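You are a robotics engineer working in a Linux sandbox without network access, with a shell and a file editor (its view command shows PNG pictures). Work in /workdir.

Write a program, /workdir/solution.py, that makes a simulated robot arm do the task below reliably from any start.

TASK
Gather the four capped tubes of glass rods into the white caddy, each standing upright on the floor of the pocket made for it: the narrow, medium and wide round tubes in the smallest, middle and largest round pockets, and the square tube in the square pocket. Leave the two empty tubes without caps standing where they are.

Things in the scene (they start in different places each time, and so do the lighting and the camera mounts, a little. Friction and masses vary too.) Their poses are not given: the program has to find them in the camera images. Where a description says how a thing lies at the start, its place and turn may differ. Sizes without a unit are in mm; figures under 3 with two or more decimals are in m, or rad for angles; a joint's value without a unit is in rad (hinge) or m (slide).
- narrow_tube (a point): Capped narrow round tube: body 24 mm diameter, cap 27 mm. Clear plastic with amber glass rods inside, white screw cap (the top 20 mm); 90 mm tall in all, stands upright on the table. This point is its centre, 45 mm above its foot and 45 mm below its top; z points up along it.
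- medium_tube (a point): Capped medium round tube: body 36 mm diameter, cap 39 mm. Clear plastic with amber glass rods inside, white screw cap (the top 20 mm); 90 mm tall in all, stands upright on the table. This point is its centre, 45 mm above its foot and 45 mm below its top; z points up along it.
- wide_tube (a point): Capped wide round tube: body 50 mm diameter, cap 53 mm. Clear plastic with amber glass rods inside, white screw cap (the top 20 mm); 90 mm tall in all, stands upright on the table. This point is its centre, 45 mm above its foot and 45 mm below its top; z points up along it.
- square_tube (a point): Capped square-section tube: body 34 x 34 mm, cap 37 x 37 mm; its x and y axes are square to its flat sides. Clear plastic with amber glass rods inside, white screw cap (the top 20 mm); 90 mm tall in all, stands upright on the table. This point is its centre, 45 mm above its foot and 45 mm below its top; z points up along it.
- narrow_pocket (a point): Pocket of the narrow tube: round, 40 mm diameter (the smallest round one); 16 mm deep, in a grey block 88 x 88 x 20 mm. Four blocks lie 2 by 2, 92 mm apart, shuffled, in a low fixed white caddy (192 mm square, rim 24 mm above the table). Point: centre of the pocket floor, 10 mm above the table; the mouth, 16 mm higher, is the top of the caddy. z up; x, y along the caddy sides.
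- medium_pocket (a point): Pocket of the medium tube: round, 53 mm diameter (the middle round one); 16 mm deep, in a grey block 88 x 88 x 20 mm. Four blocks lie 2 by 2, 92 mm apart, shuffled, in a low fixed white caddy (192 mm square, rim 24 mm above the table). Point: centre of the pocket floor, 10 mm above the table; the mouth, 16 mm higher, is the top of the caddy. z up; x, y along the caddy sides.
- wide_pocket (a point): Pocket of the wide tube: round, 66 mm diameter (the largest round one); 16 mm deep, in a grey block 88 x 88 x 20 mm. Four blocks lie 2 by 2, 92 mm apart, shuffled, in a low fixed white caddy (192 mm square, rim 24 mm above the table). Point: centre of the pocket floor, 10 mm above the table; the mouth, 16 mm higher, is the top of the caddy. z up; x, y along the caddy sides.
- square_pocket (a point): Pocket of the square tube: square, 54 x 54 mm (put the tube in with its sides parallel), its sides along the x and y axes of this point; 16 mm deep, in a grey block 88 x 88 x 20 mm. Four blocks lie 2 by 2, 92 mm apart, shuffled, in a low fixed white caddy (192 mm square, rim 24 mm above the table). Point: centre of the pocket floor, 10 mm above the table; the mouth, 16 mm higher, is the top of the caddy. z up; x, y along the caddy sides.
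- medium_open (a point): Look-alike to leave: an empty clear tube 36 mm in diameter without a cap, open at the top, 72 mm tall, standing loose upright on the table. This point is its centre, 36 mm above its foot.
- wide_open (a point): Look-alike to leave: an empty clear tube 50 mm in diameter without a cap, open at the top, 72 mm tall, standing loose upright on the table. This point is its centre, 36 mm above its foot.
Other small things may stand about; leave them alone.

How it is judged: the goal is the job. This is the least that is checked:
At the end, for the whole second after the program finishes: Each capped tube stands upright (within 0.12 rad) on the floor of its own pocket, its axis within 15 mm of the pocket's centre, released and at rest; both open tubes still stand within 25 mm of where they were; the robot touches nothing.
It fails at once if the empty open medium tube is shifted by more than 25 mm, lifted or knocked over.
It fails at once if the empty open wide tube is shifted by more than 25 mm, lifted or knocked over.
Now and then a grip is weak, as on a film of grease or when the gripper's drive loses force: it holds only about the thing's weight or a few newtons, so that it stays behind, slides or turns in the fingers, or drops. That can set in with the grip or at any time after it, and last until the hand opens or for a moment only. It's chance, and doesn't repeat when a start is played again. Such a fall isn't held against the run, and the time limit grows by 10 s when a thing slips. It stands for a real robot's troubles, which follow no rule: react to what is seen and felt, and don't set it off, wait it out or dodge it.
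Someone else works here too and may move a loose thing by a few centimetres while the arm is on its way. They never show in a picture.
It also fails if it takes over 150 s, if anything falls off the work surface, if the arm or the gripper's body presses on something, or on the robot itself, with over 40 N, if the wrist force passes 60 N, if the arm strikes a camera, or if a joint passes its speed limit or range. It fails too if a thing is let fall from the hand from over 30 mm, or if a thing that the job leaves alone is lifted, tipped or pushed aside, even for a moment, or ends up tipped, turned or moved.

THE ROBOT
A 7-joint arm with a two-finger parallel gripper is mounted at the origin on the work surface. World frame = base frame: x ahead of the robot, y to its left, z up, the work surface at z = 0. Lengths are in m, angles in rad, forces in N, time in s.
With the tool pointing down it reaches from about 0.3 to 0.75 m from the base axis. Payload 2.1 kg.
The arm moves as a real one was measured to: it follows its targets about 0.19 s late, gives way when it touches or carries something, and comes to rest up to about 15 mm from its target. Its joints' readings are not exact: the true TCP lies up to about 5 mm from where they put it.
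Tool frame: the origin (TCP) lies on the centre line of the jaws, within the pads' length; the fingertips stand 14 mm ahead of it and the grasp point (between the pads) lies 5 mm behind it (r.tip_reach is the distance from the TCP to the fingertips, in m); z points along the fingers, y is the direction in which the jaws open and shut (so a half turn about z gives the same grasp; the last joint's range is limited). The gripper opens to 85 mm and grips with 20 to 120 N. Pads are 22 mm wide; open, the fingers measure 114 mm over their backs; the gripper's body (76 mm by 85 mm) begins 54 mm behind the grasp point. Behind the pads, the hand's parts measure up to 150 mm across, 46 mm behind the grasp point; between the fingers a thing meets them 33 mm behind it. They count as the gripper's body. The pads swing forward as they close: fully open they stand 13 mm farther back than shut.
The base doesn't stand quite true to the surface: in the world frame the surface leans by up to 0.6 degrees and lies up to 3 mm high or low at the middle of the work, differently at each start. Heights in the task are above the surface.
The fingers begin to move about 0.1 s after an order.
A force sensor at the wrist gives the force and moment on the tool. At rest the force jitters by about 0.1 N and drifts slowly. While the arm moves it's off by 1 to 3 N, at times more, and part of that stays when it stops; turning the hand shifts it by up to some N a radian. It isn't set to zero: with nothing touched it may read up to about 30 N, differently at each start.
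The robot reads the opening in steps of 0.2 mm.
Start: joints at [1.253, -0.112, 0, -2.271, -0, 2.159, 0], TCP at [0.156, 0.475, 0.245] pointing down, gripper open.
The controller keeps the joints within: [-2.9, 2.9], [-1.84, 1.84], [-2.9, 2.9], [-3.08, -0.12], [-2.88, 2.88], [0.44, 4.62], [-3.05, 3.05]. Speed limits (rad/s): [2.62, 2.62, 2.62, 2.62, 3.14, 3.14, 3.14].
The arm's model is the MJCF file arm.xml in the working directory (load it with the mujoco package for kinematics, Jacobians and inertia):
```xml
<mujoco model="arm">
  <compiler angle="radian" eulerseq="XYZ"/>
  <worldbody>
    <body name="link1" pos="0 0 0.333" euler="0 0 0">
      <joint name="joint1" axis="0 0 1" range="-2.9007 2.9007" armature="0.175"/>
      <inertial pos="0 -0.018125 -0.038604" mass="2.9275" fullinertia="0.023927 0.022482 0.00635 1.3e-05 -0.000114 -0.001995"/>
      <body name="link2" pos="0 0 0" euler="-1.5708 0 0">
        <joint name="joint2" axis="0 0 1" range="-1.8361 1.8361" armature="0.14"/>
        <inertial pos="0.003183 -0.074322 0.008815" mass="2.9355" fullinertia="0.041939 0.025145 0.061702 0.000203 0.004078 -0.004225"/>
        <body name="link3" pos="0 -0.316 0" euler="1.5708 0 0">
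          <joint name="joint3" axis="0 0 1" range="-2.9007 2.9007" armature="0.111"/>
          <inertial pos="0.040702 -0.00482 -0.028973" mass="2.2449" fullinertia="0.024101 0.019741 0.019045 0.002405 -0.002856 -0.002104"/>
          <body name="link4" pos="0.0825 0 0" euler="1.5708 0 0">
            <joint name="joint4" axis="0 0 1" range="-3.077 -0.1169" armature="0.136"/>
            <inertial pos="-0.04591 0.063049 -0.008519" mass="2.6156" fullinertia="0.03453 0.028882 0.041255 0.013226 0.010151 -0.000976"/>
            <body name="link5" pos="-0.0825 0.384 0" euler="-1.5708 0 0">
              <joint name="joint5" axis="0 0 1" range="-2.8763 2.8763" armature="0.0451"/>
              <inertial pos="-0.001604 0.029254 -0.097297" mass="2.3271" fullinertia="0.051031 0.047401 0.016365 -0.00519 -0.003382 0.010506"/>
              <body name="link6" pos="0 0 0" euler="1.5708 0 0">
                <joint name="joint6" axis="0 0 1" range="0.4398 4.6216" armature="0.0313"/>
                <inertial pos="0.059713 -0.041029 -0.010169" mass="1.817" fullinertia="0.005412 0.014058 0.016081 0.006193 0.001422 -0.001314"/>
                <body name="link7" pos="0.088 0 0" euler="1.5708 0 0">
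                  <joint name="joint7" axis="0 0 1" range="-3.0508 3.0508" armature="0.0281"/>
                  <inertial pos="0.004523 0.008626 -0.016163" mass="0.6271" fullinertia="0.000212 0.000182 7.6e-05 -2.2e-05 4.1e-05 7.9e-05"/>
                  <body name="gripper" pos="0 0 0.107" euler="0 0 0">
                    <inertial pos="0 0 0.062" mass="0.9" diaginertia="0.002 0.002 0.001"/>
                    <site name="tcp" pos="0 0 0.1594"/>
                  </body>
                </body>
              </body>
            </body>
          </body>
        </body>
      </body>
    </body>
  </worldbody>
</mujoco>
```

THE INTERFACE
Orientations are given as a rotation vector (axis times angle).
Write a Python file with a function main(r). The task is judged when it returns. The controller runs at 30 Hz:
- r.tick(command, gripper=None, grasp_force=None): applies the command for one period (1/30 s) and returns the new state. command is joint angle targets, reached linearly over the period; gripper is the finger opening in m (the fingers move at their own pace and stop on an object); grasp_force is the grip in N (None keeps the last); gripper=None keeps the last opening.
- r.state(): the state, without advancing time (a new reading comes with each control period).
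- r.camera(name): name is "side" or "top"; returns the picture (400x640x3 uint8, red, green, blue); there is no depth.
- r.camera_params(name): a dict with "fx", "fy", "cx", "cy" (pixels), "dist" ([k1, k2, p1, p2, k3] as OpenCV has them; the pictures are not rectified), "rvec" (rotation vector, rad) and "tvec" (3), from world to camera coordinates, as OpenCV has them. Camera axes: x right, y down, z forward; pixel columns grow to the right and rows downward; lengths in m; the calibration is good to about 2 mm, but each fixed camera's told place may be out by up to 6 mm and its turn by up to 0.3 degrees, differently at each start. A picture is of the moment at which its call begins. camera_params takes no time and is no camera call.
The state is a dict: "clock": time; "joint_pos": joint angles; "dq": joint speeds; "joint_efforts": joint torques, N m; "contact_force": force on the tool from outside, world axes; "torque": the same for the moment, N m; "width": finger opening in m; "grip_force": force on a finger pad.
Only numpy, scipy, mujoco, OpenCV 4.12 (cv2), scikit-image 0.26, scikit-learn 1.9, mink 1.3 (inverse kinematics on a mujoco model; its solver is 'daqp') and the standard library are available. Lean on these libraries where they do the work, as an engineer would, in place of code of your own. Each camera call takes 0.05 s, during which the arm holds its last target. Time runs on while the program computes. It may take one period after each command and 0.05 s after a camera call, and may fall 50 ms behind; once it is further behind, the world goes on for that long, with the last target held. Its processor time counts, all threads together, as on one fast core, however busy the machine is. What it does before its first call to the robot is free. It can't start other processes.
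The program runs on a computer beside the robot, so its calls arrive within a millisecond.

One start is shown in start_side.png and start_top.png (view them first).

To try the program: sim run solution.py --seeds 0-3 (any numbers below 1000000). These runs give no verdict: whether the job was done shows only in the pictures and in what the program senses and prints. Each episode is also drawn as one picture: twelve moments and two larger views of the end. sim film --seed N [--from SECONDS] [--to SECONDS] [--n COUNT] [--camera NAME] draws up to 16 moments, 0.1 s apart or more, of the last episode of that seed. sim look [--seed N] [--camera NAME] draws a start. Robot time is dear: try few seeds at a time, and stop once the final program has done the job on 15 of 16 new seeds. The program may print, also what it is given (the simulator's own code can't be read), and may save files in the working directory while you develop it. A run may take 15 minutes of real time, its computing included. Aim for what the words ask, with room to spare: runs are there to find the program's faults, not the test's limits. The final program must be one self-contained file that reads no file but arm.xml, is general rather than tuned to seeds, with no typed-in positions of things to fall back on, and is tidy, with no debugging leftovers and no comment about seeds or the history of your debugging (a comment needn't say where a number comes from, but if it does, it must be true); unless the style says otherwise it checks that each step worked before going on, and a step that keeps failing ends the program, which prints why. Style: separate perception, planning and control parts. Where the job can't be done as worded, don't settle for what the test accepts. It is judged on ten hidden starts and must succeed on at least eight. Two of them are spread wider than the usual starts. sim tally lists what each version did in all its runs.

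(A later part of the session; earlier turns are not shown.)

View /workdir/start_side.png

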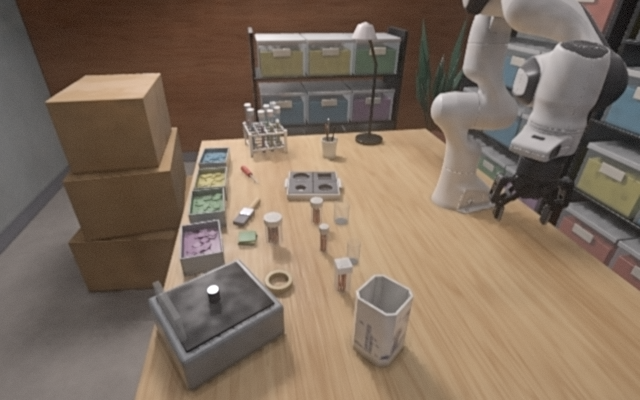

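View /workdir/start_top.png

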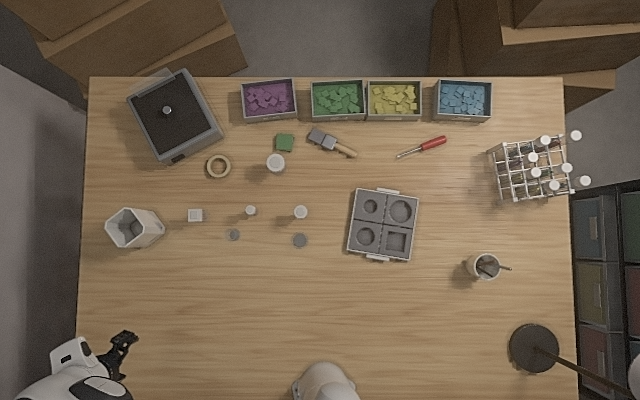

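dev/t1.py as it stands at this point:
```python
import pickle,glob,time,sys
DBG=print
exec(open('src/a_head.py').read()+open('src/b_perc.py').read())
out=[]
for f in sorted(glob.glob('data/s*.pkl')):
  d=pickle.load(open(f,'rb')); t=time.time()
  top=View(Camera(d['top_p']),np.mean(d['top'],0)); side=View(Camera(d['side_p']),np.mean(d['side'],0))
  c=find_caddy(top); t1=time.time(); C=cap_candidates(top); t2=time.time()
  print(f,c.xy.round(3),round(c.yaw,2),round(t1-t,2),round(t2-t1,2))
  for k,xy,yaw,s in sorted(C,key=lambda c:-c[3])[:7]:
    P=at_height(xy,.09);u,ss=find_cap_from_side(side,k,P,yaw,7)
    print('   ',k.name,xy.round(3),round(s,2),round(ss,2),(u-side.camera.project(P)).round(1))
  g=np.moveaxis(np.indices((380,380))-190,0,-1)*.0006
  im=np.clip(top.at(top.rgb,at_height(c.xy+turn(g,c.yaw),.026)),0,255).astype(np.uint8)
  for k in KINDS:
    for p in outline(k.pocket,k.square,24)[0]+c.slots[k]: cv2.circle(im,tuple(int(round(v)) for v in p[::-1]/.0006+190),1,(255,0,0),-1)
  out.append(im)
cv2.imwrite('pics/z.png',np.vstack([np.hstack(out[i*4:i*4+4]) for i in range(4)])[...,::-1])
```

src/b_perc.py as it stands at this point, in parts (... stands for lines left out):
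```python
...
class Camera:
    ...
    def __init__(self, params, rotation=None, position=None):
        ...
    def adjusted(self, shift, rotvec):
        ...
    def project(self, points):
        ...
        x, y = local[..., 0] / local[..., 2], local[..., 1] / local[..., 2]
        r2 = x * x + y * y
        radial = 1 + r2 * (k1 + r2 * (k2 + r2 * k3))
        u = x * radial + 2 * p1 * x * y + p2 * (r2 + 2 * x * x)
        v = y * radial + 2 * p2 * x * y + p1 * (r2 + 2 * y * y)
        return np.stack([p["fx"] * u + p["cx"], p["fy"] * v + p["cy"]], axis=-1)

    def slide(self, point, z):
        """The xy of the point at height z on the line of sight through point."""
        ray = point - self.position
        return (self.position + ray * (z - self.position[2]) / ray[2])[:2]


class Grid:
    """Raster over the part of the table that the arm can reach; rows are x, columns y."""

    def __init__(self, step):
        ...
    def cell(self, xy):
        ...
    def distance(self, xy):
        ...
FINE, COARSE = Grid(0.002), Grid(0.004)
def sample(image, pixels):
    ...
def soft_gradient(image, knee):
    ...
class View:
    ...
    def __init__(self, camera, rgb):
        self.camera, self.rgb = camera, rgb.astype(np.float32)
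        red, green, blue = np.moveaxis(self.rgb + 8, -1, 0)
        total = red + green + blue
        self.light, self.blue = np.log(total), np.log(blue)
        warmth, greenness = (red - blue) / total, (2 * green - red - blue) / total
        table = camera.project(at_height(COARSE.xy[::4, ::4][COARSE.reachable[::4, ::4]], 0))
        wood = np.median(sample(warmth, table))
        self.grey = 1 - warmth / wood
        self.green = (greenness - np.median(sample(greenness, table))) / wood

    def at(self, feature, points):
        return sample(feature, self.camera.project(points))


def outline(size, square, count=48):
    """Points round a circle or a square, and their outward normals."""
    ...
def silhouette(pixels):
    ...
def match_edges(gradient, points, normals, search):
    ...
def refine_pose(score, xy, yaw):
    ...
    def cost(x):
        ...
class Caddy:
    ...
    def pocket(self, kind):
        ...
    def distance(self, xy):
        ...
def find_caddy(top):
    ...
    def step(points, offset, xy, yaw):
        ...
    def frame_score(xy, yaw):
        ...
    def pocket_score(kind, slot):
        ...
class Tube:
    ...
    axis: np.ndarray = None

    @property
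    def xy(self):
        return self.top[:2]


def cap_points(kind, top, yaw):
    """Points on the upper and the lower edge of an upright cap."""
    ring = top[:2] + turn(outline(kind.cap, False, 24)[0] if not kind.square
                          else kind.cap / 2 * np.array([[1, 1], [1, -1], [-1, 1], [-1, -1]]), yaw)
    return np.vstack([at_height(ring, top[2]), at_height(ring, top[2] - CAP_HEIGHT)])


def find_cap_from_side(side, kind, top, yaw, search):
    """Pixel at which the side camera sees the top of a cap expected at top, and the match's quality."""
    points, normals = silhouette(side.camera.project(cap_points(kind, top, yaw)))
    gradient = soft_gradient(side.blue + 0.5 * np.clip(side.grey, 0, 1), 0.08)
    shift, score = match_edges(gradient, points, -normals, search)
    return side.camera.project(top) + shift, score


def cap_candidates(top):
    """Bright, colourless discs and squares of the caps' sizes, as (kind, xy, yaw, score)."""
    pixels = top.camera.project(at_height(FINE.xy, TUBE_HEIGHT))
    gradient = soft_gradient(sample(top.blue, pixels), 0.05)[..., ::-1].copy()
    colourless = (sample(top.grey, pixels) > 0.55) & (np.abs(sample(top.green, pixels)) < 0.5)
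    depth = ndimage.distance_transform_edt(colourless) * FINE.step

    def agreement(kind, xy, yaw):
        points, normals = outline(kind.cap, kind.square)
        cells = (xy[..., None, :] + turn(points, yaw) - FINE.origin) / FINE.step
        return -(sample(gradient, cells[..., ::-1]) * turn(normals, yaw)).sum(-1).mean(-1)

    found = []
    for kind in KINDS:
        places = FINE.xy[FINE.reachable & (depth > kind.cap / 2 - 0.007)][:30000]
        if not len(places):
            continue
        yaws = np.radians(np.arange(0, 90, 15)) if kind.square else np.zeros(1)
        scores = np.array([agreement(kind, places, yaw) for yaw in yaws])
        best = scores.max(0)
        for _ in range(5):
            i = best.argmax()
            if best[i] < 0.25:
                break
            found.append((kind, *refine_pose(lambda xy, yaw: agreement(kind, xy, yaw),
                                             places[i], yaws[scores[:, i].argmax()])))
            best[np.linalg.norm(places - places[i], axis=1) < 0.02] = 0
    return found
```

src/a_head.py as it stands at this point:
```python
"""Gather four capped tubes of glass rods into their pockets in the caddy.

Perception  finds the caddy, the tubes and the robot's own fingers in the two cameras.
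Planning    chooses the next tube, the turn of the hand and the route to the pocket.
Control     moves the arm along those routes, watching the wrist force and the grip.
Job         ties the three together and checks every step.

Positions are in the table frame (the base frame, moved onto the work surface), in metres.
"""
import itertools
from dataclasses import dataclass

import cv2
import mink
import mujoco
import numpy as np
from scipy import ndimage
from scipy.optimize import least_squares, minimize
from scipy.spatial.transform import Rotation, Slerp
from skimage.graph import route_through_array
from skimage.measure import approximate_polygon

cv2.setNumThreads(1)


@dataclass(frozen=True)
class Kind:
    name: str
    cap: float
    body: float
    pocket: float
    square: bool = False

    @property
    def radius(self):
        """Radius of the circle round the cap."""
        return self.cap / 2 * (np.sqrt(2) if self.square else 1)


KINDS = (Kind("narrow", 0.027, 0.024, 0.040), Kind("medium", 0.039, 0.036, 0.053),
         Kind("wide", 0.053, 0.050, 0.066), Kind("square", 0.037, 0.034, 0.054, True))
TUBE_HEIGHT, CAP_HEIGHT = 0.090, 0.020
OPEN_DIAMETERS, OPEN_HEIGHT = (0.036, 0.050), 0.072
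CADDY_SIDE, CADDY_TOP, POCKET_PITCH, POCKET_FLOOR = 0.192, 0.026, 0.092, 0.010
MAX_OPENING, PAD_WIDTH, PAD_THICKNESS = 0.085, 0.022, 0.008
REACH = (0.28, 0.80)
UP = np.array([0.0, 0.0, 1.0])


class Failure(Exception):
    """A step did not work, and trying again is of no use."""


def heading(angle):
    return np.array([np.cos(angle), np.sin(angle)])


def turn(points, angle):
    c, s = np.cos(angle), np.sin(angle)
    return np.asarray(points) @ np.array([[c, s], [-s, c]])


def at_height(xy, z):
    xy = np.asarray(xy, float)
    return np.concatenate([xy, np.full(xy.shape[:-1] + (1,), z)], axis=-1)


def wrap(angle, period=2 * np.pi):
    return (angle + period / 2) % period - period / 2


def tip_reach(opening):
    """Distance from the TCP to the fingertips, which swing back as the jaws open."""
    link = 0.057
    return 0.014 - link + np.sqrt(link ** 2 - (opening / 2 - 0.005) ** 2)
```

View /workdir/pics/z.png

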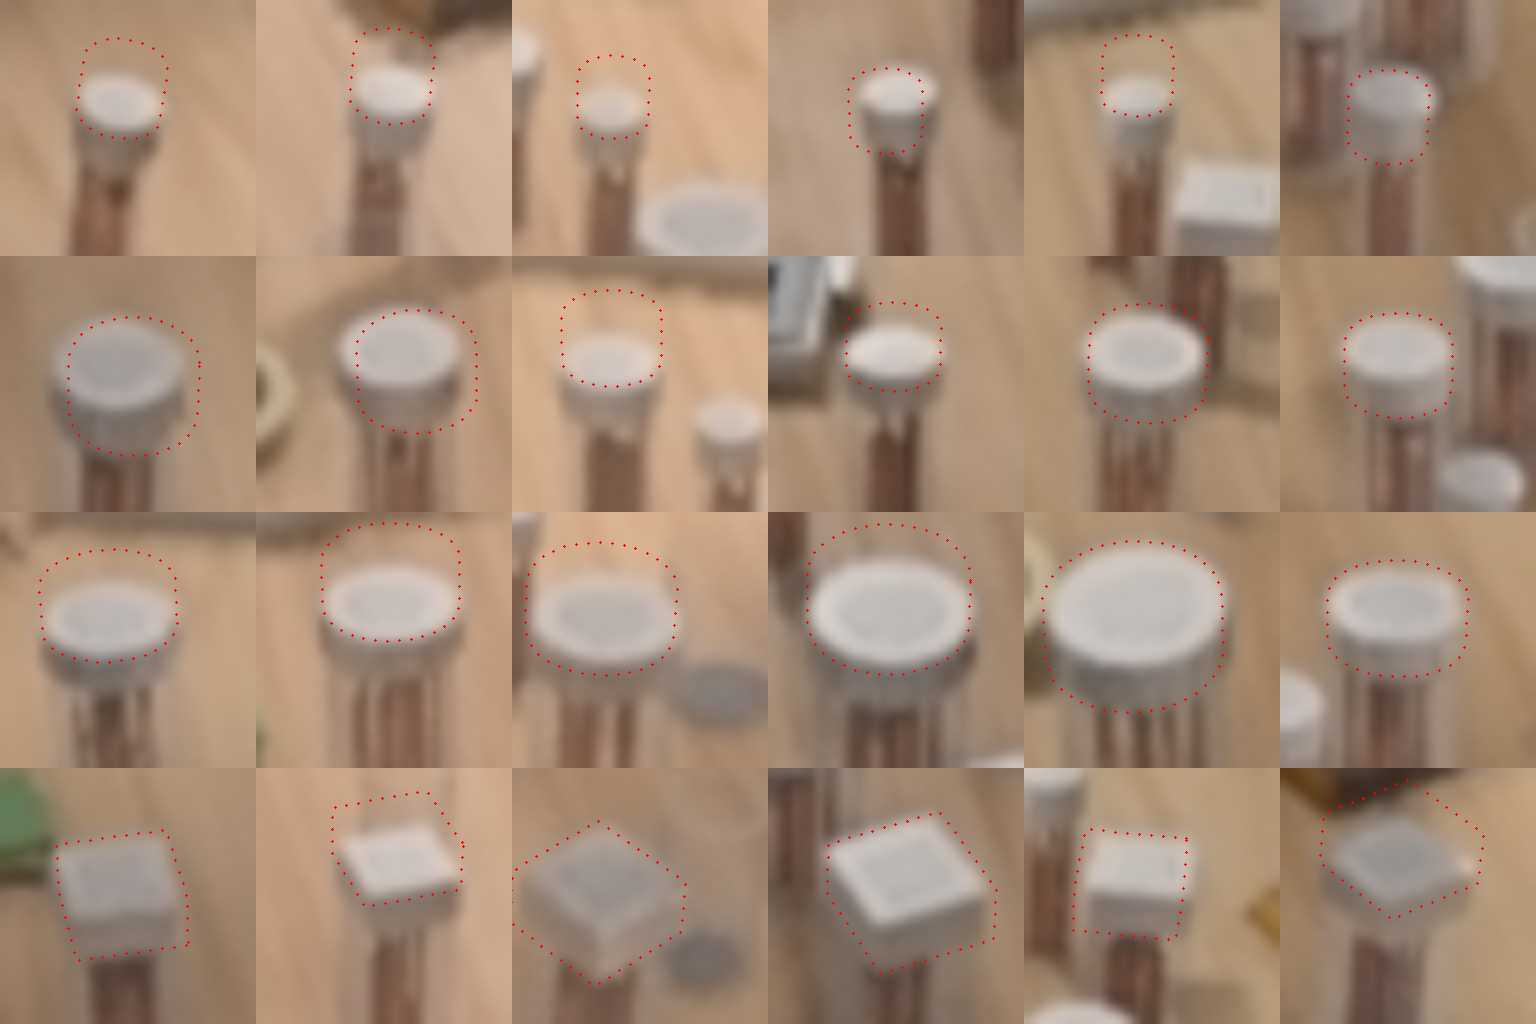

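```bash
cd /workdir; python - <<'E'
s=open('src/b_perc.py').read()
a=s.index('def cap_points'); b=s.index('def cap_candidates')
s=s[:a]+'''def find_cap_from_side(side, tube, search):
    """Pixel at which the side camera sees the top of a tube's cap, and the match's quality."""
    rim = tube.xy + turn(outline(tube.kind.cap, tube.kind.square)[0], tube.yaw)
    points, normals = silhouette(side.camera.project(at_height(rim, tube.top[2])))
    shift, score = match_edges(side.white_edges, points, -normals, search)
    return side.camera.project(tube.top) + shift, score


'''+s[b:]
s=s.replace('''    def at(self, feature''','''    @cached_property
    def white_edges(self):
        return soft_gradient(self.blue + 0.3 * np.clip(self.grey, 0, 1), 0.06)

    def at(self, feature''')
s=s.replace('''    def slide(self, point, z):
        """The xy of the point at height z on the line of sight through point."""
        ray = point - self.position
        return (self.position + ray * (z - self.position[2]) / ray[2])[:2]
''','''    def in_frame(self, frame):
        return Camera(self.params, self.rotation @ frame.rotation, frame.from_base(self.position))

    def unproject(self, pixel, z):
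        """The point at height z that is seen at a pixel."""
        p = self.params
        matrix = np.array([[p["fx"], 0, p["cx"]], [0, p["fy"], p["cy"]], [0, 0, 1]])
        ideal = cv2.undistortPoints(np.reshape(pixel, (1, 1, 2)).astype(float), matrix, np.asarray(p["dist"]))
        ray = np.append(ideal, 1) @ self.rotation
        return self.position + ray * (z - self.position[2]) / ray[2]


class TableFrame:
    """The work surface, which leans and lies a little high or low in the base frame."""
    PIVOT = np.array([0.5, 0.0, 0.0])

    def __init__(self, lean=(0.0, 0.0), height=0.0):
        self.rotation = Rotation.from_rotvec([*lean, 0]).as_matrix()
        self.origin = self.PIVOT + height * UP - self.rotation @ self.PIVOT

    def to_base(self, point):
        return self.origin + self.rotation @ point

    def from_base(self, point):
        return (point - self.origin) @ self.rotation
''')
s=s.replace('''    colourless = (sample(top.grey, pixels) > 0.55) & (np.abs(sample(top.green, pixels)) < 0.5)
    depth = ndimage.distance_transform_edt(colourless) * FINE.step
''','''    colourless = (sample(top.grey, pixels) > 0.55) & (np.abs(sample(top.green, pixels)) < 0.5)
    depth = cv2.distanceTransform(colourless.astype(np.uint8), cv2.DIST_L2, 5) * FINE.step
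''').replace('''    gradient = soft_gradient(sample(top.blue, pixels), 0.05)[..., ::-1].copy()
''','''    blue = sample(top.blue, pixels)
    gradient = soft_gradient(blue, 0.05)[..., ::-1].copy()
''').replace('''    for kind in KINDS:
        places = FINE.xy[FINE.reachable & (depth > kind.cap / 2 - 0.007)][:30000]
''','''    for kind in kinds:
        inner, outer = round(0.85 * kind.cap / FINE.step) | 1, round(2.2 * kind.cap / FINE.step) | 1
        contrast = cv2.blur(blue, (inner, inner)) - cv2.blur(blue, (outer, outer))
        places = FINE.xy[FINE.reachable & (depth > kind.cap / 2 - 0.007) & (contrast > 0.05)][:30000]
''').replace('def cap_candidates(top):','def cap_candidates(top, kinds):').replace('''            if best[i] < 0.25:
                break
            found.append((kind, *refine_pose(lambda xy, yaw: agreement(kind, xy, yaw),
                                             places[i], yaws[scores[:, i].argmax()])))
''','''            if best[i] < 0.55:
                break
            xy, yaw, score = refine_pose(lambda xy, yaw: agreement(kind, xy, yaw),
                                         places[i], yaws[scores[:, i].argmax()])
            found.append(Tube(kind, at_height(xy, TUBE_HEIGHT), yaw, score))
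''').replace("of the caps' sizes, as (kind, xy, yaw, score).","of the caps' sizes, as upright tubes.")
s+='''

def rod_contrast(view, top, axis, shift=0.0):
    """How much the amber rods show along a tube: they are darker and redder than the table."""
    line = top - np.linspace(0.045, 0.078, 10)[:, None] * axis
    pixels = view.camera.project(line) + shift
    return float(np.mean(sample(view.amber, pixels)))


def find_standing_tubes(top, side, caddy, search):
    """The upright tubes that both cameras agree on, by kind."""
    candidates = []
    for tube in cap_candidates(top, KINDS):
        if caddy.distance(tube.xy) < 0:
            slots = np.array([caddy.pocket(kind) for kind in KINDS])
            sunk = np.linalg.norm(slots - tube.xy, axis=1).min() < 0.02
            tube.top = top.camera.unproject(top.camera.project(tube.top),
                                            TUBE_HEIGHT + (POCKET_FLOOR if sunk else CADDY_TOP))
        pixel, seen = find_cap_from_side(side, tube, search)
        rods = rod_contrast(side, tube.top, UP, pixel - side.camera.project(tube.top))
        DBG('  cand', tube.kind.name, tube.top.round(4), round(tube.score, 2), round(seen, 2), round(rods, 2), (pixel - side.camera.project(tube.top)).round(1))
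        if tube.score > 0.75 and seen > 0.5:
            candidates.append((tube.score + seen + np.clip(rods, 0, 0.3), tube))
    tubes = {}
    for _, tube in sorted(candidates, key=lambda c: -c[0]):
        if tube.kind not in tubes and all(np.linalg.norm(tube.xy - t.xy) > 0.025 for t in tubes.values()):
            tubes[tube.kind] = tube
    return tubes
'''
s=s.replace('''        self.green = (greenness - np.median(sample(greenness, table))) / wood
''','''        self.green = (greenness - np.median(sample(greenness, table))) / wood
        self.amber = -self.green
''')
open('src/b_perc.py','w').write(s)
h=open('src/a_head.py').read().replace('from dataclasses import dataclass\n','from dataclasses import dataclass\nfrom functools import cached_property\n');open('src/a_head.py','w').write(h)
E
cat > dev/t1.py <<'E'
import pickle,glob,time,sys
DBG=print
exec(open('src/a_head.py').read()+open('src/b_perc.py').read())
out=[]
for f in sorted(glob.glob('data/s*.pkl')):
  d=pickle.load(open(f,'rb')); t=time.time()
  top=View(Camera(d['top_p']),np.mean(d['top'],0)); side=View(Camera(d['side_p']),np.mean(d['side'],0))
  c=find_caddy(top); t1=time.time(); T=find_standing_tubes(top,side,c,6); t2=time.time()
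  print(f,round(t1-t,2),round(t2-t1,2),{k.name:t.xy.round(2).tolist() for k,t in T.items()})
  if len(out)<4:
    g=lambda a:np.repeat(np.clip(a,0,255)[...,None],3,2)
    cr=lambda a:cv2.resize(a[165:305,250:420].astype(np.float32),None,fx=2.4,fy=2.4)
    out.append(np.vstack([cr(g(128+side.amber*300)),cr(g(255*side.grey*.8+40)),cr(g(128+top.amber*300)[:,np.r_[0:80,0:560]][np.r_[0:30,0:370]])]))
cv2.imwrite('pics/z.png',np.hstack(out).astype(np.uint8))
E
python dev/t1.py
```

View /workdir/pics/z.png

```text
caddy 0.95 0.57
  cand narrow [0.5898 0.1368 0.09  ] 0.99 0.9 0.39 [1.8 0. ]
  cand narrow [ 0.4859 -0.1505  0.1   ] 0.72 0.16 -0.04 [ 2.4 -0.1]
  cand narrow [ 0.4163 -0.1281  0.1   ] 0.71 0.4 -0.0 [-4.1 -5.6]
  cand narrow [ 0.3556 -0.4683  0.09  ] 0.69 0.69 -0.09 [ 6.2 -5.6]
  cand narrow [0.4849 0.3453 0.09  ] 0.56 0.56 0.07 [-5.2 -5. ]
  cand medium [0.4241 0.0997 0.09  ] 1.01 0.9 0.3 [ 0.7 -0.3]
  cand medium [0.4919 0.34   0.09  ] 0.79 0.84 0.3 [ 2.2 -1.2]
  cand medium [ 0.7484 -0.012   0.09  ] 0.71 0.27 0.04 [-0.3  0.7]
  cand medium [ 0.5141 -0.0818  0.1   ] 0.69 0.64 -0.05 [6.5 2.8]
  cand medium [ 0.4877 -0.1577  0.1   ] 0.68 0.15 -0.03 [ 1.4 -0.8]
  cand wide [0.4645 0.4412 0.09  ] 1.0 0.96 0.29 [ 2.3 -2.4]
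  cand square [0.4904 0.3406 0.09  ] 1.02 0.91 0.3 [ 1.6 -1.5]
  cand square [ 0.7477 -0.009   0.09  ] 0.88 0.34 0.04 [-0.4 -0.5]
  cand square [ 0.4886 -0.1598  0.1   ] 0.85 0.13 -0.03 [ 1.3 -0.7]
  cand square [0.4257 0.0986 0.09  ] 0.76 0.8 0.34 [ 1.9 -0.1]
  cand square [0.7505 0.0309 0.09  ] 0.7 0.33 0.04 [ 0.7 -6.5]
data/s00.pkl 0.57 0.36 {'wide': [0.46, 0.44], 'square': [0.49, 0.34], 'medium': [0.42, 0.1], 'narrow': [0.59, 0.14]}
caddy 0.81 0.66
  cand narrow [0.496 0.246 0.09 ] 0.99 0.94 0.51 [-2.6 -0.4]
  cand narrow [ 0.664  -0.1549  0.1   ] 0.73 0.43 0.13 [5.5 6.5]
  cand narrow [ 0.3496 -0.4601  0.09  ] 0.7 0.83 0.05 [-2.2  4.5]
  cand narrow [ 0.3821 -0.4364  0.09  ] 0.67 0.87 0.02 [-3.6 -3.6]
  cand narrow [ 0.618  -0.0727  0.116 ] 0.6 0.6 0.12 [6.  2.3]
  cand medium [0.5084 0.1643 0.09  ] 1.01 0.96 0.46 [-2.4 -0.9]
  cand medium [0.3817 0.2791 0.09  ] 0.76 0.86 0.46 [-2.9 -1.1]
  cand medium [ 0.746  -0.0114  0.09  ] 0.73 0.35 -0.02 [6.2 1. ]
  cand wide [0.4479 0.1084 0.09  ] 1.02 0.96 0.46 [-2.2 -1.2]
  cand square [0.382  0.2797 0.09  ] 0.88 0.89 0.44 [-1.7 -1.3]
  cand square [ 0.6294 -0.0794  0.1   ] 0.86 0.56 0.13 [ 5.3 -2.5]
  cand square [0.508  0.1623 0.09  ] 0.8 0.86 0.46 [-2.4 -0.5]
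  cand square [ 0.746  -0.0112  0.09  ] 0.77 0.42 -0.02 [6.  1.1]
  cand square [ 0.5604 -0.2218  0.116 ] 0.6 0.25 0.02 [-6.5 -0.1]
data/s01.pkl 0.43 0.29 {'wide': [0.45, 0.11], 'medium': [0.51, 0.16], 'narrow': [0.5, 0.25], 'square': [0.38, 0.28]}
caddy 0.8 0.59
  cand narrow [0.5399 0.2219 0.09  ] 0.99 0.89 0.38 [-0.4  2.3]
  cand narrow [ 0.5543 -0.2451  0.116 ] 0.8 0.4 0.02 [-6.3 -1.9]
  cand narrow [ 0.3553 -0.4795  0.09  ] 0.79 0.57 0.02 [ 6.5 -3.7]
  cand narrow [ 0.4875 -0.2217  0.1   ] 0.63 0.12 0.03 [-0.6 -4.6]
  cand narrow [0.4585 0.0337 0.09  ] 0.67 0.26 0.05 [-0.3  5.1]
  cand medium [0.6838 0.2482 0.09  ] 1.0 0.93 0.44 [0.7 1.8]
  cand medium [0.4947 0.1304 0.09  ] 0.79 0.73 0.39 [-0.7  2.7]
  cand medium [ 0.5807 -0.1653  0.116 ] 0.73 0.31 0.06 [-4.8  4.2]
  cand wide [0.4635 0.2311 0.09  ] 1.0 0.91 0.38 [-0.2  2.1]
  cand square [0.496  0.1312 0.09  ] 1.0 0.78 0.39 [-0.5  2.4]
  cand square [0.6822 0.2463 0.09  ] 0.75 0.83 0.45 [-0.4  2.3]
  cand square [ 0.7183 -0.0046  0.09  ] 0.75 0.25 0.07 [-1.1  3.1]
  cand square [ 0.5865 -0.1703  0.1   ] 0.61 0.41 0.06 [0.8 3.8]
data/s02.pkl 0.33 0.35 {'medium': [0.68, 0.25], 'wide': [0.46, 0.23], 'narrow': [0.54, 0.22], 'square': [0.5, 0.13]}
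caddy 0.85 0.63
  cand narrow [0.6396 0.112  0.09  ] 0.99 0.87 0.43 [0.7 0.7]
  cand narrow [ 0.5584 -0.2206  0.116 ] 0.75 0.33 0.08 [-5.3 -0.4]
  cand narrow [ 0.4839 -0.23    0.1   ] 0.65 0.12 0.21 [1.2 3.3]
  cand narrow [ 0.3532 -0.4683  0.09  ] 0.61 0.64 0.04 [-6.4 -0.4]
  cand narrow [ 0.563  -0.1385  0.1   ] 0.58 0.62 0.21 [ 3.5 -0.2]
  cand medium [0.3863 0.4019 0.09  ] 0.97 0.89 0.49 [1.3 2.4]
  cand medium [0.5071 0.2489 0.09  ] 0.8 0.77 0.45 [0.9 2. ]
  cand medium [ 0.5554 -0.1345  0.1   ] 0.76 0.52 0.21 [ 1.8 -1. ]
  cand medium [ 0.4777 -0.2322  0.1   ] 0.77 0.12 0.05 [-0.3 -5.4]
  cand medium [ 0.7216 -0.008   0.09  ] 0.65 0.4 -0.04 [-1.   6.5]
  cand wide [ 0.421 -0.041  0.09 ] 0.99 0.8 0.5 [1.1 1.3]
  cand square [0.5073 0.2493 0.09  ] 0.95 0.83 0.44 [0.6 1.7]
  cand square [0.3865 0.4015 0.09  ] 0.78 0.77 0.47 [1.3 2.2]
  cand square [ 0.7124 -0.0476  0.09  ] 0.77 0.29 0.05 [ 1.6 -3.9]
  cand square [ 0.7217 -0.0078  0.09  ] 0.73 0.47 -0.05 [-1.8  6.5]
  cand square [ 0.5552 -0.1368  0.1   ] 0.65 0.42 0.19 [ 5.3 -1.2]
data/s03.pkl 0.42 0.36 {'medium': [0.39, 0.4], 'narrow': [0.64, 0.11], 'wide': [0.42, -0.04], 'square': [0.51, 0.25]}
caddy 0.87 0.5
  cand narrow [0.3594 0.2999 0.09  ] 0.97 0.98 0.36 [-1.3  0.1]
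  cand narrow [ 0.5692 -0.3148  0.116 ] 0.74 0.69 0.08 [-6.5  0. ]
  cand narrow [0.7802 0.0206 0.09  ] 0.7 0.33 0.03 [-5.5 -2.6]
  cand narrow [ 0.7423 -0.0014  0.09  ] 0.63 0.13 0.12 [-3.   1.4]
  cand narrow [ 0.7821 -0.139   0.09  ] 0.61 0.38 0.01 [-6.1  6.3]
  cand medium [0.5671 0.3474 0.09  ] 0.98 0.96 0.44 [-1.8  1.1]
  cand medium [0.624  0.2337 0.09  ] 0.81 0.87 0.41 [-1.4  1.2]
  cand medium [0.7372 0.0416 0.09  ] 0.75 0.19 0.1 [-1.5  1.8]
  cand medium [ 0.5995 -0.2512  0.1   ] 0.73 0.58 0.14 [1.5 1.7]
  cand medium [ 0.734  -0.0022  0.09  ] 0.66 0.22 0.02 [-3.9 -6.5]
  cand wide [0.6604 0.0113 0.09  ] 0.98 0.95 0.26 [-2.3  1.1]
  cand wide [0.6175 0.2279 0.09  ] 0.68 0.7 0.41 [-3.4  2.5]
  cand square [0.623  0.2327 0.09  ] 0.97 0.92 0.41 [-1.5  1.7]
  cand square [0.7368 0.0415 0.09  ] 0.95 0.21 0.1 [-1.7  2.4]
  cand square [ 0.5199 -0.2166  0.1   ] 0.79 0.54 0.09 [6.5 0. ]
  cand square [0.5675 0.3464 0.09  ] 0.79 0.86 0.44 [-1.9  1.1]
  cand square [ 7.359e-01 -6.000e-04  9.000e-02] 0.7 0.22 0.02 [-3.1 -6.5]
data/s04.pkl 0.34 0.3 {'medium': [0.57, 0.35], 'narrow': [0.36, 0.3], 'wide': [0.66, 0.01], 'square': [0.62, 0.23]}
caddy 0.75 0.61
  cand narrow [0.5338 0.2561 0.09  ] 1.0 0.92 0.47 [0.5 0.1]
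  cand narrow [ 0.3502 -0.4666  0.09  ] 0.76 0.58 0.08 [-1.5 -0.4]
  cand narrow [ 0.4419 -0.0976  0.1   ] 0.72 0.69 0.11 [-0.2  1.2]
  cand narrow [ 0.5275 -0.1902  0.1   ] 0.6 0.16 0.08 [-6.5  0.5]
  cand narrow [ 0.4804 -0.0737  0.116 ] 0.57 0.61 0.1 [6.5 1.5]
  cand medium [0.4515 0.2496 0.09  ] 1.0 0.94 0.55 [-0.3 -0.1]
  cand medium [0.5451 0.1617 0.09  ] 0.78 0.83 0.51 [-0.2  0.8]
  cand medium [ 0.6898 -0.0557  0.09  ] 0.73 0.22 -0.01 [5.4 0.8]
  cand medium [ 0.4376 -0.1737  0.1   ] 0.66 0.48 0.02 [ 4.6 -6.5]
  cand wide [0.6291 0.1033 0.09  ] 1.0 0.88 0.47 [-0.5  0.8]
  cand square [0.545  0.1635 0.09  ] 0.99 0.86 0.5 [-0.1  0.4]
  cand square [0.4511 0.2478 0.09  ] 0.74 0.83 0.59 [0.2 0.1]
  cand square [ 0.436  -0.1755  0.1   ] 0.59 0.5 0.02 [ 4.1 -6.5]
  cand square [ 0.5644 -0.0836  0.116 ] 0.61 0.54 0.11 [6.5 2.3]
  cand square [ 0.6933 -0.0142  0.09  ] 0.66 0.19 0.02 [3.8 0.9]
data/s05.pkl 0.56 0.49 {'medium': [0.45, 0.25], 'narrow': [0.53, 0.26], 'wide': [0.63, 0.1], 'square': [0.55, 0.16]}
caddy 0.54 0.49
  cand narrow [0.4694 0.3578 0.09  ] 0.93 0.91 0.48 [-0.4  0.8]
  cand medium [0.438  0.1159 0.09  ] 0.98 0.97 0.55 [-0.1  0.2]
  cand medium [0.7442 0.036  0.09  ] 0.71 0.23 0.0 [6.5 3.2]
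  cand medium [0.4976 0.0486 0.09  ] 0.65 0.93 0.36 [0.4 0.6]
  cand medium [0.7438 0.0774 0.09  ] 0.58 0.22 0.13 [-3.4 -4.2]
  cand wide [0.649 0.221 0.09 ] 0.94 0.96 0.23 [-0.7  0.7]
  cand square [0.4973 0.0491 0.09  ] 1.0 0.9 0.36 [0.4 0.4]
  cand square [0.746  0.0367 0.09  ] 0.87 0.3 0.01 [ 3.4 -6.5]
  cand square [0.4381 0.1161 0.09  ] 0.75 0.87 0.55 [-0.3  0.3]
data/s06.pkl 0.56 0.21 {'medium': [0.44, 0.12], 'square': [0.5, 0.05], 'narrow': [0.47, 0.36], 'wide': [0.65, 0.22]}
caddy 0.84 0.63
  cand narrow [0.4821 0.0878 0.09  ] 0.99 0.91 0.44 [-1.3  0.5]
  cand narrow [ 0.3521 -0.472   0.09  ] 0.71 0.66 -0.04 [-1.  -1.1]
  cand narrow [ 7.381e-01 -1.000e-04  9.000e-02] 0.7 0.39 0.01 [-2.2  6.5]
  cand narrow [ 0.5321 -0.1668  0.116 ] 0.67 0.74 -0.01 [-3.7  3.8]
  cand narrow [ 0.6215 -0.1837  0.116 ] 0.61 0.67 -0.02 [6.5 3.2]
  cand medium [0.514  0.2498 0.09  ] 0.98 0.94 0.34 [-0.9 -0.1]
  cand medium [0.5314 0.3508 0.09  ] 0.76 0.86 0.39 [-1.5  0.1]
  cand medium [ 0.5145 -0.2486  0.116 ] 0.74 0.23 -0.01 [-2.1 -1. ]
  cand medium [0.7517 0.0334 0.09  ] 0.71 0.25 -0.0 [4.9 0. ]
  cand medium [ 0.7432 -0.0061  0.09  ] 0.68 0.28 0.02 [-1.1  6.5]
  cand wide [0.673  0.2414 0.09  ] 1.0 0.96 0.39 [-1.1 -0.4]
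  cand square [0.5331 0.351  0.09  ] 0.98 0.93 0.4 [-0.8  0.1]
  cand square [ 0.7412 -0.006   0.09  ] 0.87 0.28 -0.02 [6.1 5.3]
  cand square [0.7525 0.0333 0.09  ] 0.88 0.27 0.08 [-2.6  6.4]
  cand square [ 0.6221 -0.1925  0.1   ] 0.78 0.49 -0.02 [-1.  2.]
  cand square [0.5138 0.2484 0.09  ] 0.73 0.85 0.35 [-1.  0.]
data/s07.pkl 0.37 0.46 {'wide': [0.67, 0.24], 'medium': [0.51, 0.25], 'square': [0.53, 0.35], 'narrow': [0.48, 0.09]}
caddy 0.96 0.55
  cand narrow [0.4199 0.2609 0.09  ] 0.98 0.95 0.28 [ 0.9 -1.3]
  cand narrow [ 0.4779 -0.1733  0.1   ] 0.7 0.53 -0.04 [3.9 5.4]
  cand narrow [ 0.3869 -0.4624  0.09  ] 0.66 0.83 0.01 [5.7 3.1]
  cand narrow [ 0.5019 -0.2676  0.1   ] 0.59 0.18 0.0 [ 6.5 -0.8]
  cand narrow [ 0.5435 -0.1907  0.116 ] 0.58 0.74 -0.0 [3.6 5.2]
  cand medium [0.6272 0.2631 0.09  ] 0.98 0.98 0.32 [ 0.8 -0.7]
  cand medium [0.4981 0.1501 0.09  ] 0.78 0.92 0.33 [ 1.3 -1.1]
  cand medium [ 0.5725 -0.1647  0.1   ] 0.72 0.57 0.01 [-4.1  1.9]
  cand medium [ 0.5024 -0.2553  0.116 ] 0.71 0.14 -0.0 [6.5 0.9]
  cand medium [ 0.7197 -0.0255  0.09  ] 0.72 0.37 -0.0 [-6.  -5.9]
  cand wide [0.5757 0.0837 0.09  ] 1.0 0.97 0.33 [ 0.3 -0.9]
  cand wide [ 0.5668 -0.1593  0.1   ] 0.95 0.48 -0.01 [2.8 4.2]
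  cand square [0.4991 0.15   0.09  ] 1.01 0.95 0.33 [ 1.3 -1.5]
  cand square [0.7271 0.0151 0.09  ] 0.96 0.15 0.07 [ 1.8 -3.6]
  cand square [0.628  0.2625 0.09  ] 0.78 0.88 0.32 [ 1.2 -0.9]
  cand square [ 0.5039 -0.2608  0.1   ] 0.81 0.11 0.04 [-4.8 -3.9]
  cand square [ 0.7194 -0.0251  0.09  ] 0.81 0.28 0.01 [-6.5 -5.1]
data/s08.pkl 0.55 0.48 {'wide': [0.58, 0.08], 'square': [0.5, 0.15], 'medium': [0.63, 0.26], 'narrow': [0.42, 0.26]}
caddy 0.85 0.66
  cand narrow [0.5239 0.1299 0.09  ] 1.01 0.89 0.34 [0.5 3.1]
  cand narrow [ 0.3542 -0.4767  0.09  ] 0.73 0.56 -0.02 [ 2.8 -4.8]
  cand narrow [ 0.5156 -0.1458  0.1   ] 0.72 0.33 0.02 [-5.4  5.7]
  cand narrow [ 0.6296 -0.2028  0.116 ] 0.63 0.32 0.02 [ 5.  -0.1]
  cand narrow [0.4771 0.5291 0.09  ] 0.59 0.43 0.05 [-2.5 -2.5]
  cand medium [0.5899 0.306  0.09  ] 1.01 0.94 0.38 [2.1 3.4]
  cand medium [0.4483 0.247  0.09  ] 0.8 0.84 0.33 [1.6 3.3]
  cand medium [ 0.7339 -0.0245  0.09  ] 0.76 0.27 -0.0 [-6.2  1. ]
  cand medium [ 0.5992 -0.1327  0.1   ] 0.7 0.33 0.02 [6.5 3.4]
  cand medium [0.7397 0.017  0.09  ] 0.6 0.29 -0.0 [-4.5 -5.2]
  cand wide [0.6583 0.201  0.09  ] 0.98 0.94 0.32 [1.3 3.9]
  cand square [0.4475 0.2482 0.09  ] 1.0 0.87 0.33 [1.2 2.9]
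  cand square [0.5871 0.3047 0.09  ] 0.81 0.83 0.38 [0.8 3.5]
  cand square [ 0.7345 -0.024   0.09  ] 0.82 0.26 -0.01 [-6.2  1.9]
  cand square [0.7401 0.0166 0.09  ] 0.83 0.28 -0.0 [-5.5 -5.9]
  cand square [ 0.5184 -0.2627  0.116 ] 0.61 0.13 0.01 [ 2.4 -0.7]
data/s09.pkl 0.41 0.35 {'medium': [0.59, 0.31], 'wide': [0.66, 0.2], 'narrow': [0.52, 0.13], 'square': [0.45, 0.25]}
caddy 0.82 0.63
  cand narrow [0.4199 0.2871 0.09  ] 0.97 0.84 0.34 [0.3 1. ]
  cand narrow [ 0.351 -0.47   0.09 ] 0.76 0.71 0.05 [-0.3 -0.9]
  cand narrow [ 0.513  -0.2563  0.116 ] 0.72 0.16 0.12 [-2.8  4.8]
  cand narrow [ 0.5424 -0.1788  0.1   ] 0.6 0.55 0.12 [6.5 0.7]
  cand narrow [ 0.4894 -0.2277  0.116 ] 0.57 0.12 0.12 [6.5 4.8]
  cand medium [0.4759 0.1279 0.09  ] 0.77 0.9 0.21 [1.1 1.5]
  cand medium [0.7122 0.0028 0.09  ] 0.61 0.24 -0.01 [ 6.5 -6.5]
  cand wide [0.5666 0.3275 0.09  ] 1.0 0.96 0.22 [0.8 1.2]
  cand square [0.4741 0.1271 0.09  ] 1.01 0.89 0.21 [0.7 1.6]
  cand square [0.7123 0.0035 0.09  ] 0.75 0.2 -0.01 [ 6.2 -6.5]
data/s10.pkl 0.34 0.32 {'wide': [0.57, 0.33], 'square': [0.47, 0.13], 'narrow': [0.42, 0.29]}
caddy 0.93 0.53
  cand narrow [0.4662 0.1181 0.09  ] 1.0 0.93 0.27 [-4.5  0.9]
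  cand narrow [ 0.37   -0.2319  0.116 ] 0.71 0.32 0.06 [-6.5  0.8]
  cand narrow [ 0.4722 -0.1988  0.1   ] 0.64 0.77 0.06 [0.2 1.1]
  cand narrow [ 0.3822 -0.4593  0.09  ] 0.58 0.8 0.02 [ 4.2 -3.3]
  cand narrow [0.7767 0.0218 0.09  ] 0.6 0.29 0.02 [-6.5  6.3]
  cand medium [0.5038 0.0699 0.09  ] 0.98 0.94 0.25 [-4.   0.6]
  cand medium [0.7362 0.0218 0.09  ] 0.76 0.23 0.02 [-0.6  6.5]
  cand medium [ 0.7299 -0.02    0.09  ] 0.71 0.13 0.02 [-2.6  4. ]
  cand medium [0.4574 0.3709 0.09  ] 0.7 0.8 0.27 [-5.8  1.7]
  cand medium [ 0.3949 -0.1576  0.1   ] 0.66 0.63 0.09 [-0.3  0.1]
  cand wide [0.4503 0.2    0.09  ] 0.99 0.94 0.19 [-4.2  0.9]
  cand square [0.7362 0.0217 0.09  ] 1.03 0.27 0.01 [-0.4  6.4]
  cand square [0.4581 0.3695 0.09  ] 0.88 0.82 0.27 [-4.4  2.1]
  cand square [ 0.4816 -0.1931  0.1   ] 0.91 0.68 0.05 [ 5.1 -0.6]
  cand square [ 0.7288 -0.019   0.09  ] 0.81 0.12 0.02 [-3.1  4.3]
  cand square [0.5031 0.0692 0.09  ] 0.75 0.85 0.25 [-4.3  0.7]
data/s11.pkl 0.47 0.31 {'narrow': [0.47, 0.12], 'medium': [0.5, 0.07], 'wide': [0.45, 0.2], 'square': [0.46, 0.37]}
caddy 0.86 0.48
  cand narrow [0.5381 0.1518 0.09  ] 1.02 0.98 0.57 [-0.4 -0.6]
  cand narrow [ 0.4967 -0.2375  0.116 ] 0.68 0.15 -0.01 [-1.2  0.2]
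  cand narrow [ 0.5189 -0.1685  0.1   ] 0.64 0.72 -0.04 [1.2 1.2]
  cand narrow [ 0.3861 -0.4588  0.09  ] 0.65 0.86 0.03 [5.5 3.5]
  cand narrow [0.408 0.078 0.09 ] 0.6 0.28 0.01 [2.3 6.3]
  cand medium [0.474  0.0097 0.09  ] 1.02 0.98 0.54 [-0.5 -0.8]
  cand medium [ 0.7436 -0.0011  0.09  ] 0.78 0.27 0.05 [ 2.1 -5.8]
  cand medium [0.7558 0.0387 0.09  ] 0.75 0.24 0.01 [0.6 1.7]
  cand medium [ 0.5192 -0.1626  0.1   ] 0.73 0.66 -0.04 [1.1 0.1]
  cand medium [ 0.6047 -0.182   0.1   ] 0.68 0.7 -0.04 [2.4 0.5]
  cand wide [0.523  0.2964 0.09  ] 1.0 0.98 0.42 [-1.3 -0.1]
  cand square [0.5097 0.3924 0.09  ] 0.98 0.97 0.39 [ 0.3 -0.1]
  cand square [ 0.7436 -0.0012  0.09  ] 1.01 0.24 -0.02 [-2.4  5.1]
  cand square [0.7556 0.0388 0.09  ] 0.94 0.24 -0.02 [ 1.3 -1.5]
  cand square [0.4719 0.0118 0.09  ] 0.8 0.88 0.53 [-1.  -1.1]
  cand square [ 0.5131 -0.1608  0.1   ] 0.78 0.61 -0.04 [-0.4 -0.2]
data/s12.pkl 0.51 0.52 {'medium': [0.47, 0.01], 'narrow': [0.54, 0.15], 'wide': [0.52, 0.3], 'square': [0.51, 0.39]}
caddy 0.7 0.57
  cand narrow [0.4518 0.1783 0.09  ] 1.01 0.92 0.43 [ 1.4 -1.5]
  cand narrow [0.4906 0.2384 0.09  ] 0.78 0.33 0.04 [1.2 4.2]
  cand narrow [ 0.4071 -0.1092  0.1   ] 0.75 0.52 0.17 [1.4 1.8]
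  cand narrow [ 0.356  -0.4685  0.09  ] 0.64 0.69 0.06 [-6.3 -1.5]
  cand narrow [ 0.388  -0.4679  0.09  ] 0.74 0.7 0.06 [ 0.7 -1.8]
  cand medium [0.4072 0.2941 0.09  ] 0.99 0.95 0.47 [ 1.6 -2.4]
  cand medium [0.4433 0.0631 0.09  ] 0.8 0.63 0.44 [ 1.9 -0.9]
  cand medium [ 0.7365 -0.0038  0.09  ] 0.71 0.27 -0.02 [1.4 1.6]
  cand wide [0.5791 0.2544 0.09  ] 1.0 0.92 0.35 [ 2.3 -1.1]
  cand square [0.4437 0.0654 0.09  ] 0.99 0.69 0.45 [ 1.7 -1.7]
  cand square [0.408  0.2927 0.09  ] 0.8 0.86 0.47 [ 1.9 -2.2]
  cand square [ 0.7368 -0.0028  0.09  ] 0.93 0.3 -0.02 [1.6 1.5]
  cand square [ 0.4745 -0.2153  0.1   ] 0.59 0.15 0.19 [6.5 1.6]
data/s13.pkl 0.47 0.4 {'medium': [0.41, 0.29], 'narrow': [0.45, 0.18], 'wide': [0.58, 0.25], 'square': [0.44, 0.07]}
caddy 0.95 0.53
  cand narrow [0.4628 0.0794 0.09  ] 1.01 0.94 0.51 [-2.1 -0.1]
  cand narrow [ 0.5375 -0.2211  0.116 ] 0.73 0.43 0.08 [-0.5  0.1]
  cand narrow [ 0.5153 -0.1511  0.1   ] 0.66 0.7 0.07 [ 5.8 -2.9]
  cand narrow [ 0.3496 -0.4663  0.09  ] 0.61 0.7 0.03 [-1.3  4.9]
  cand narrow [ 0.5497 -0.1929  0.116 ] 0.59 0.44 0.09 [ 2.  -3.2]
  cand medium [0.4902 0.2519 0.09  ] 1.01 0.99 0.42 [-1.2  0.1]
  cand medium [0.4431 0.1522 0.09  ] 0.77 0.91 0.37 [-2.7  0.2]
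  cand medium [0.7194 0.0303 0.09  ] 0.77 0.26 0.16 [-4.6  6.5]
  cand medium [ 0.508  -0.1479  0.1   ] 0.75 0.63 0.08 [ 5.8 -2.9]
  cand medium [0.7309 0.0698 0.09  ] 0.77 0.28 0.15 [-0.8 -0.4]
  cand wide [0.6248 0.3431 0.09  ] 1.0 0.97 0.25 [-1.9 -0.7]
  cand square [0.4447 0.1521 0.09  ] 1.01 0.95 0.39 [-2.1 -0.2]
  cand square [ 0.5066 -0.147   0.1   ] 0.92 0.61 0.07 [4.2 4.7]
  cand square [0.7307 0.0697 0.09  ] 0.9 0.3 0.15 [-0.9 -0.1]
  cand square [0.7188 0.0311 0.09  ] 0.89 0.3 0.16 [-4.7  6.5]
  cand square [0.4889 0.252  0.09  ] 0.84 0.9 0.44 [-2.7 -0.2]
data/s14.pkl 0.39 0.36 {'medium': [0.49, 0.25], 'square': [0.44, 0.15], 'narrow': [0.46, 0.08], 'wide': [0.62, 0.34]}
caddy 0.86 0.54
  cand narrow [0.5323 0.0779 0.09  ] 1.02 0.96 0.46 [1.1 1.2]
  cand narrow [ 0.428  -0.2342  0.1   ] 0.69 0.47 0.13 [6.5 5.4]
  cand narrow [ 0.5353 -0.1896  0.1   ] 0.62 0.7 0.12 [6.4 3.2]
  cand medium [0.5823 0.3933 0.09  ] 0.96 0.97 0.4 [1.3 0.3]
  cand medium [ 0.7477 -0.0055  0.09  ] 0.86 0.28 0.1 [-2.5  4.5]
  cand medium [0.7525 0.0357 0.09  ] 0.79 0.28 0.1 [-0.4 -2.4]
  cand medium [0.402  0.3054 0.09  ] 0.73 0.9 0.58 [0.  1.1]
  cand medium [ 0.5295 -0.1819  0.1   ] 0.64 0.74 0.15 [3.1 2.9]
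  cand wide [0.4232 0.0197 0.09  ] 1.01 0.97 0.44 [1.2 1.1]
  cand square [0.4043 0.3032 0.09  ] 1.0 0.95 0.57 [1.  0.9]
  cand square [0.7527 0.0355 0.09  ] 0.99 0.29 0.09 [-0.1 -3.1]
  cand square [ 0.7461 -0.0052  0.09  ] 0.99 0.29 0.09 [-2.2  3.5]
  cand square [0.5806 0.3908 0.09  ] 0.8 0.87 0.39 [0.9 1.2]
  cand square [ 0.5313 -0.1786  0.1   ] 0.77 0.68 0.13 [-1.6  2.3]
data/s15.pkl 0.47 0.37 {'narrow': [0.53, 0.08], 'wide': [0.42, 0.02], 'square': [0.4, 0.3], 'medium': [0.58, 0.39]}
```

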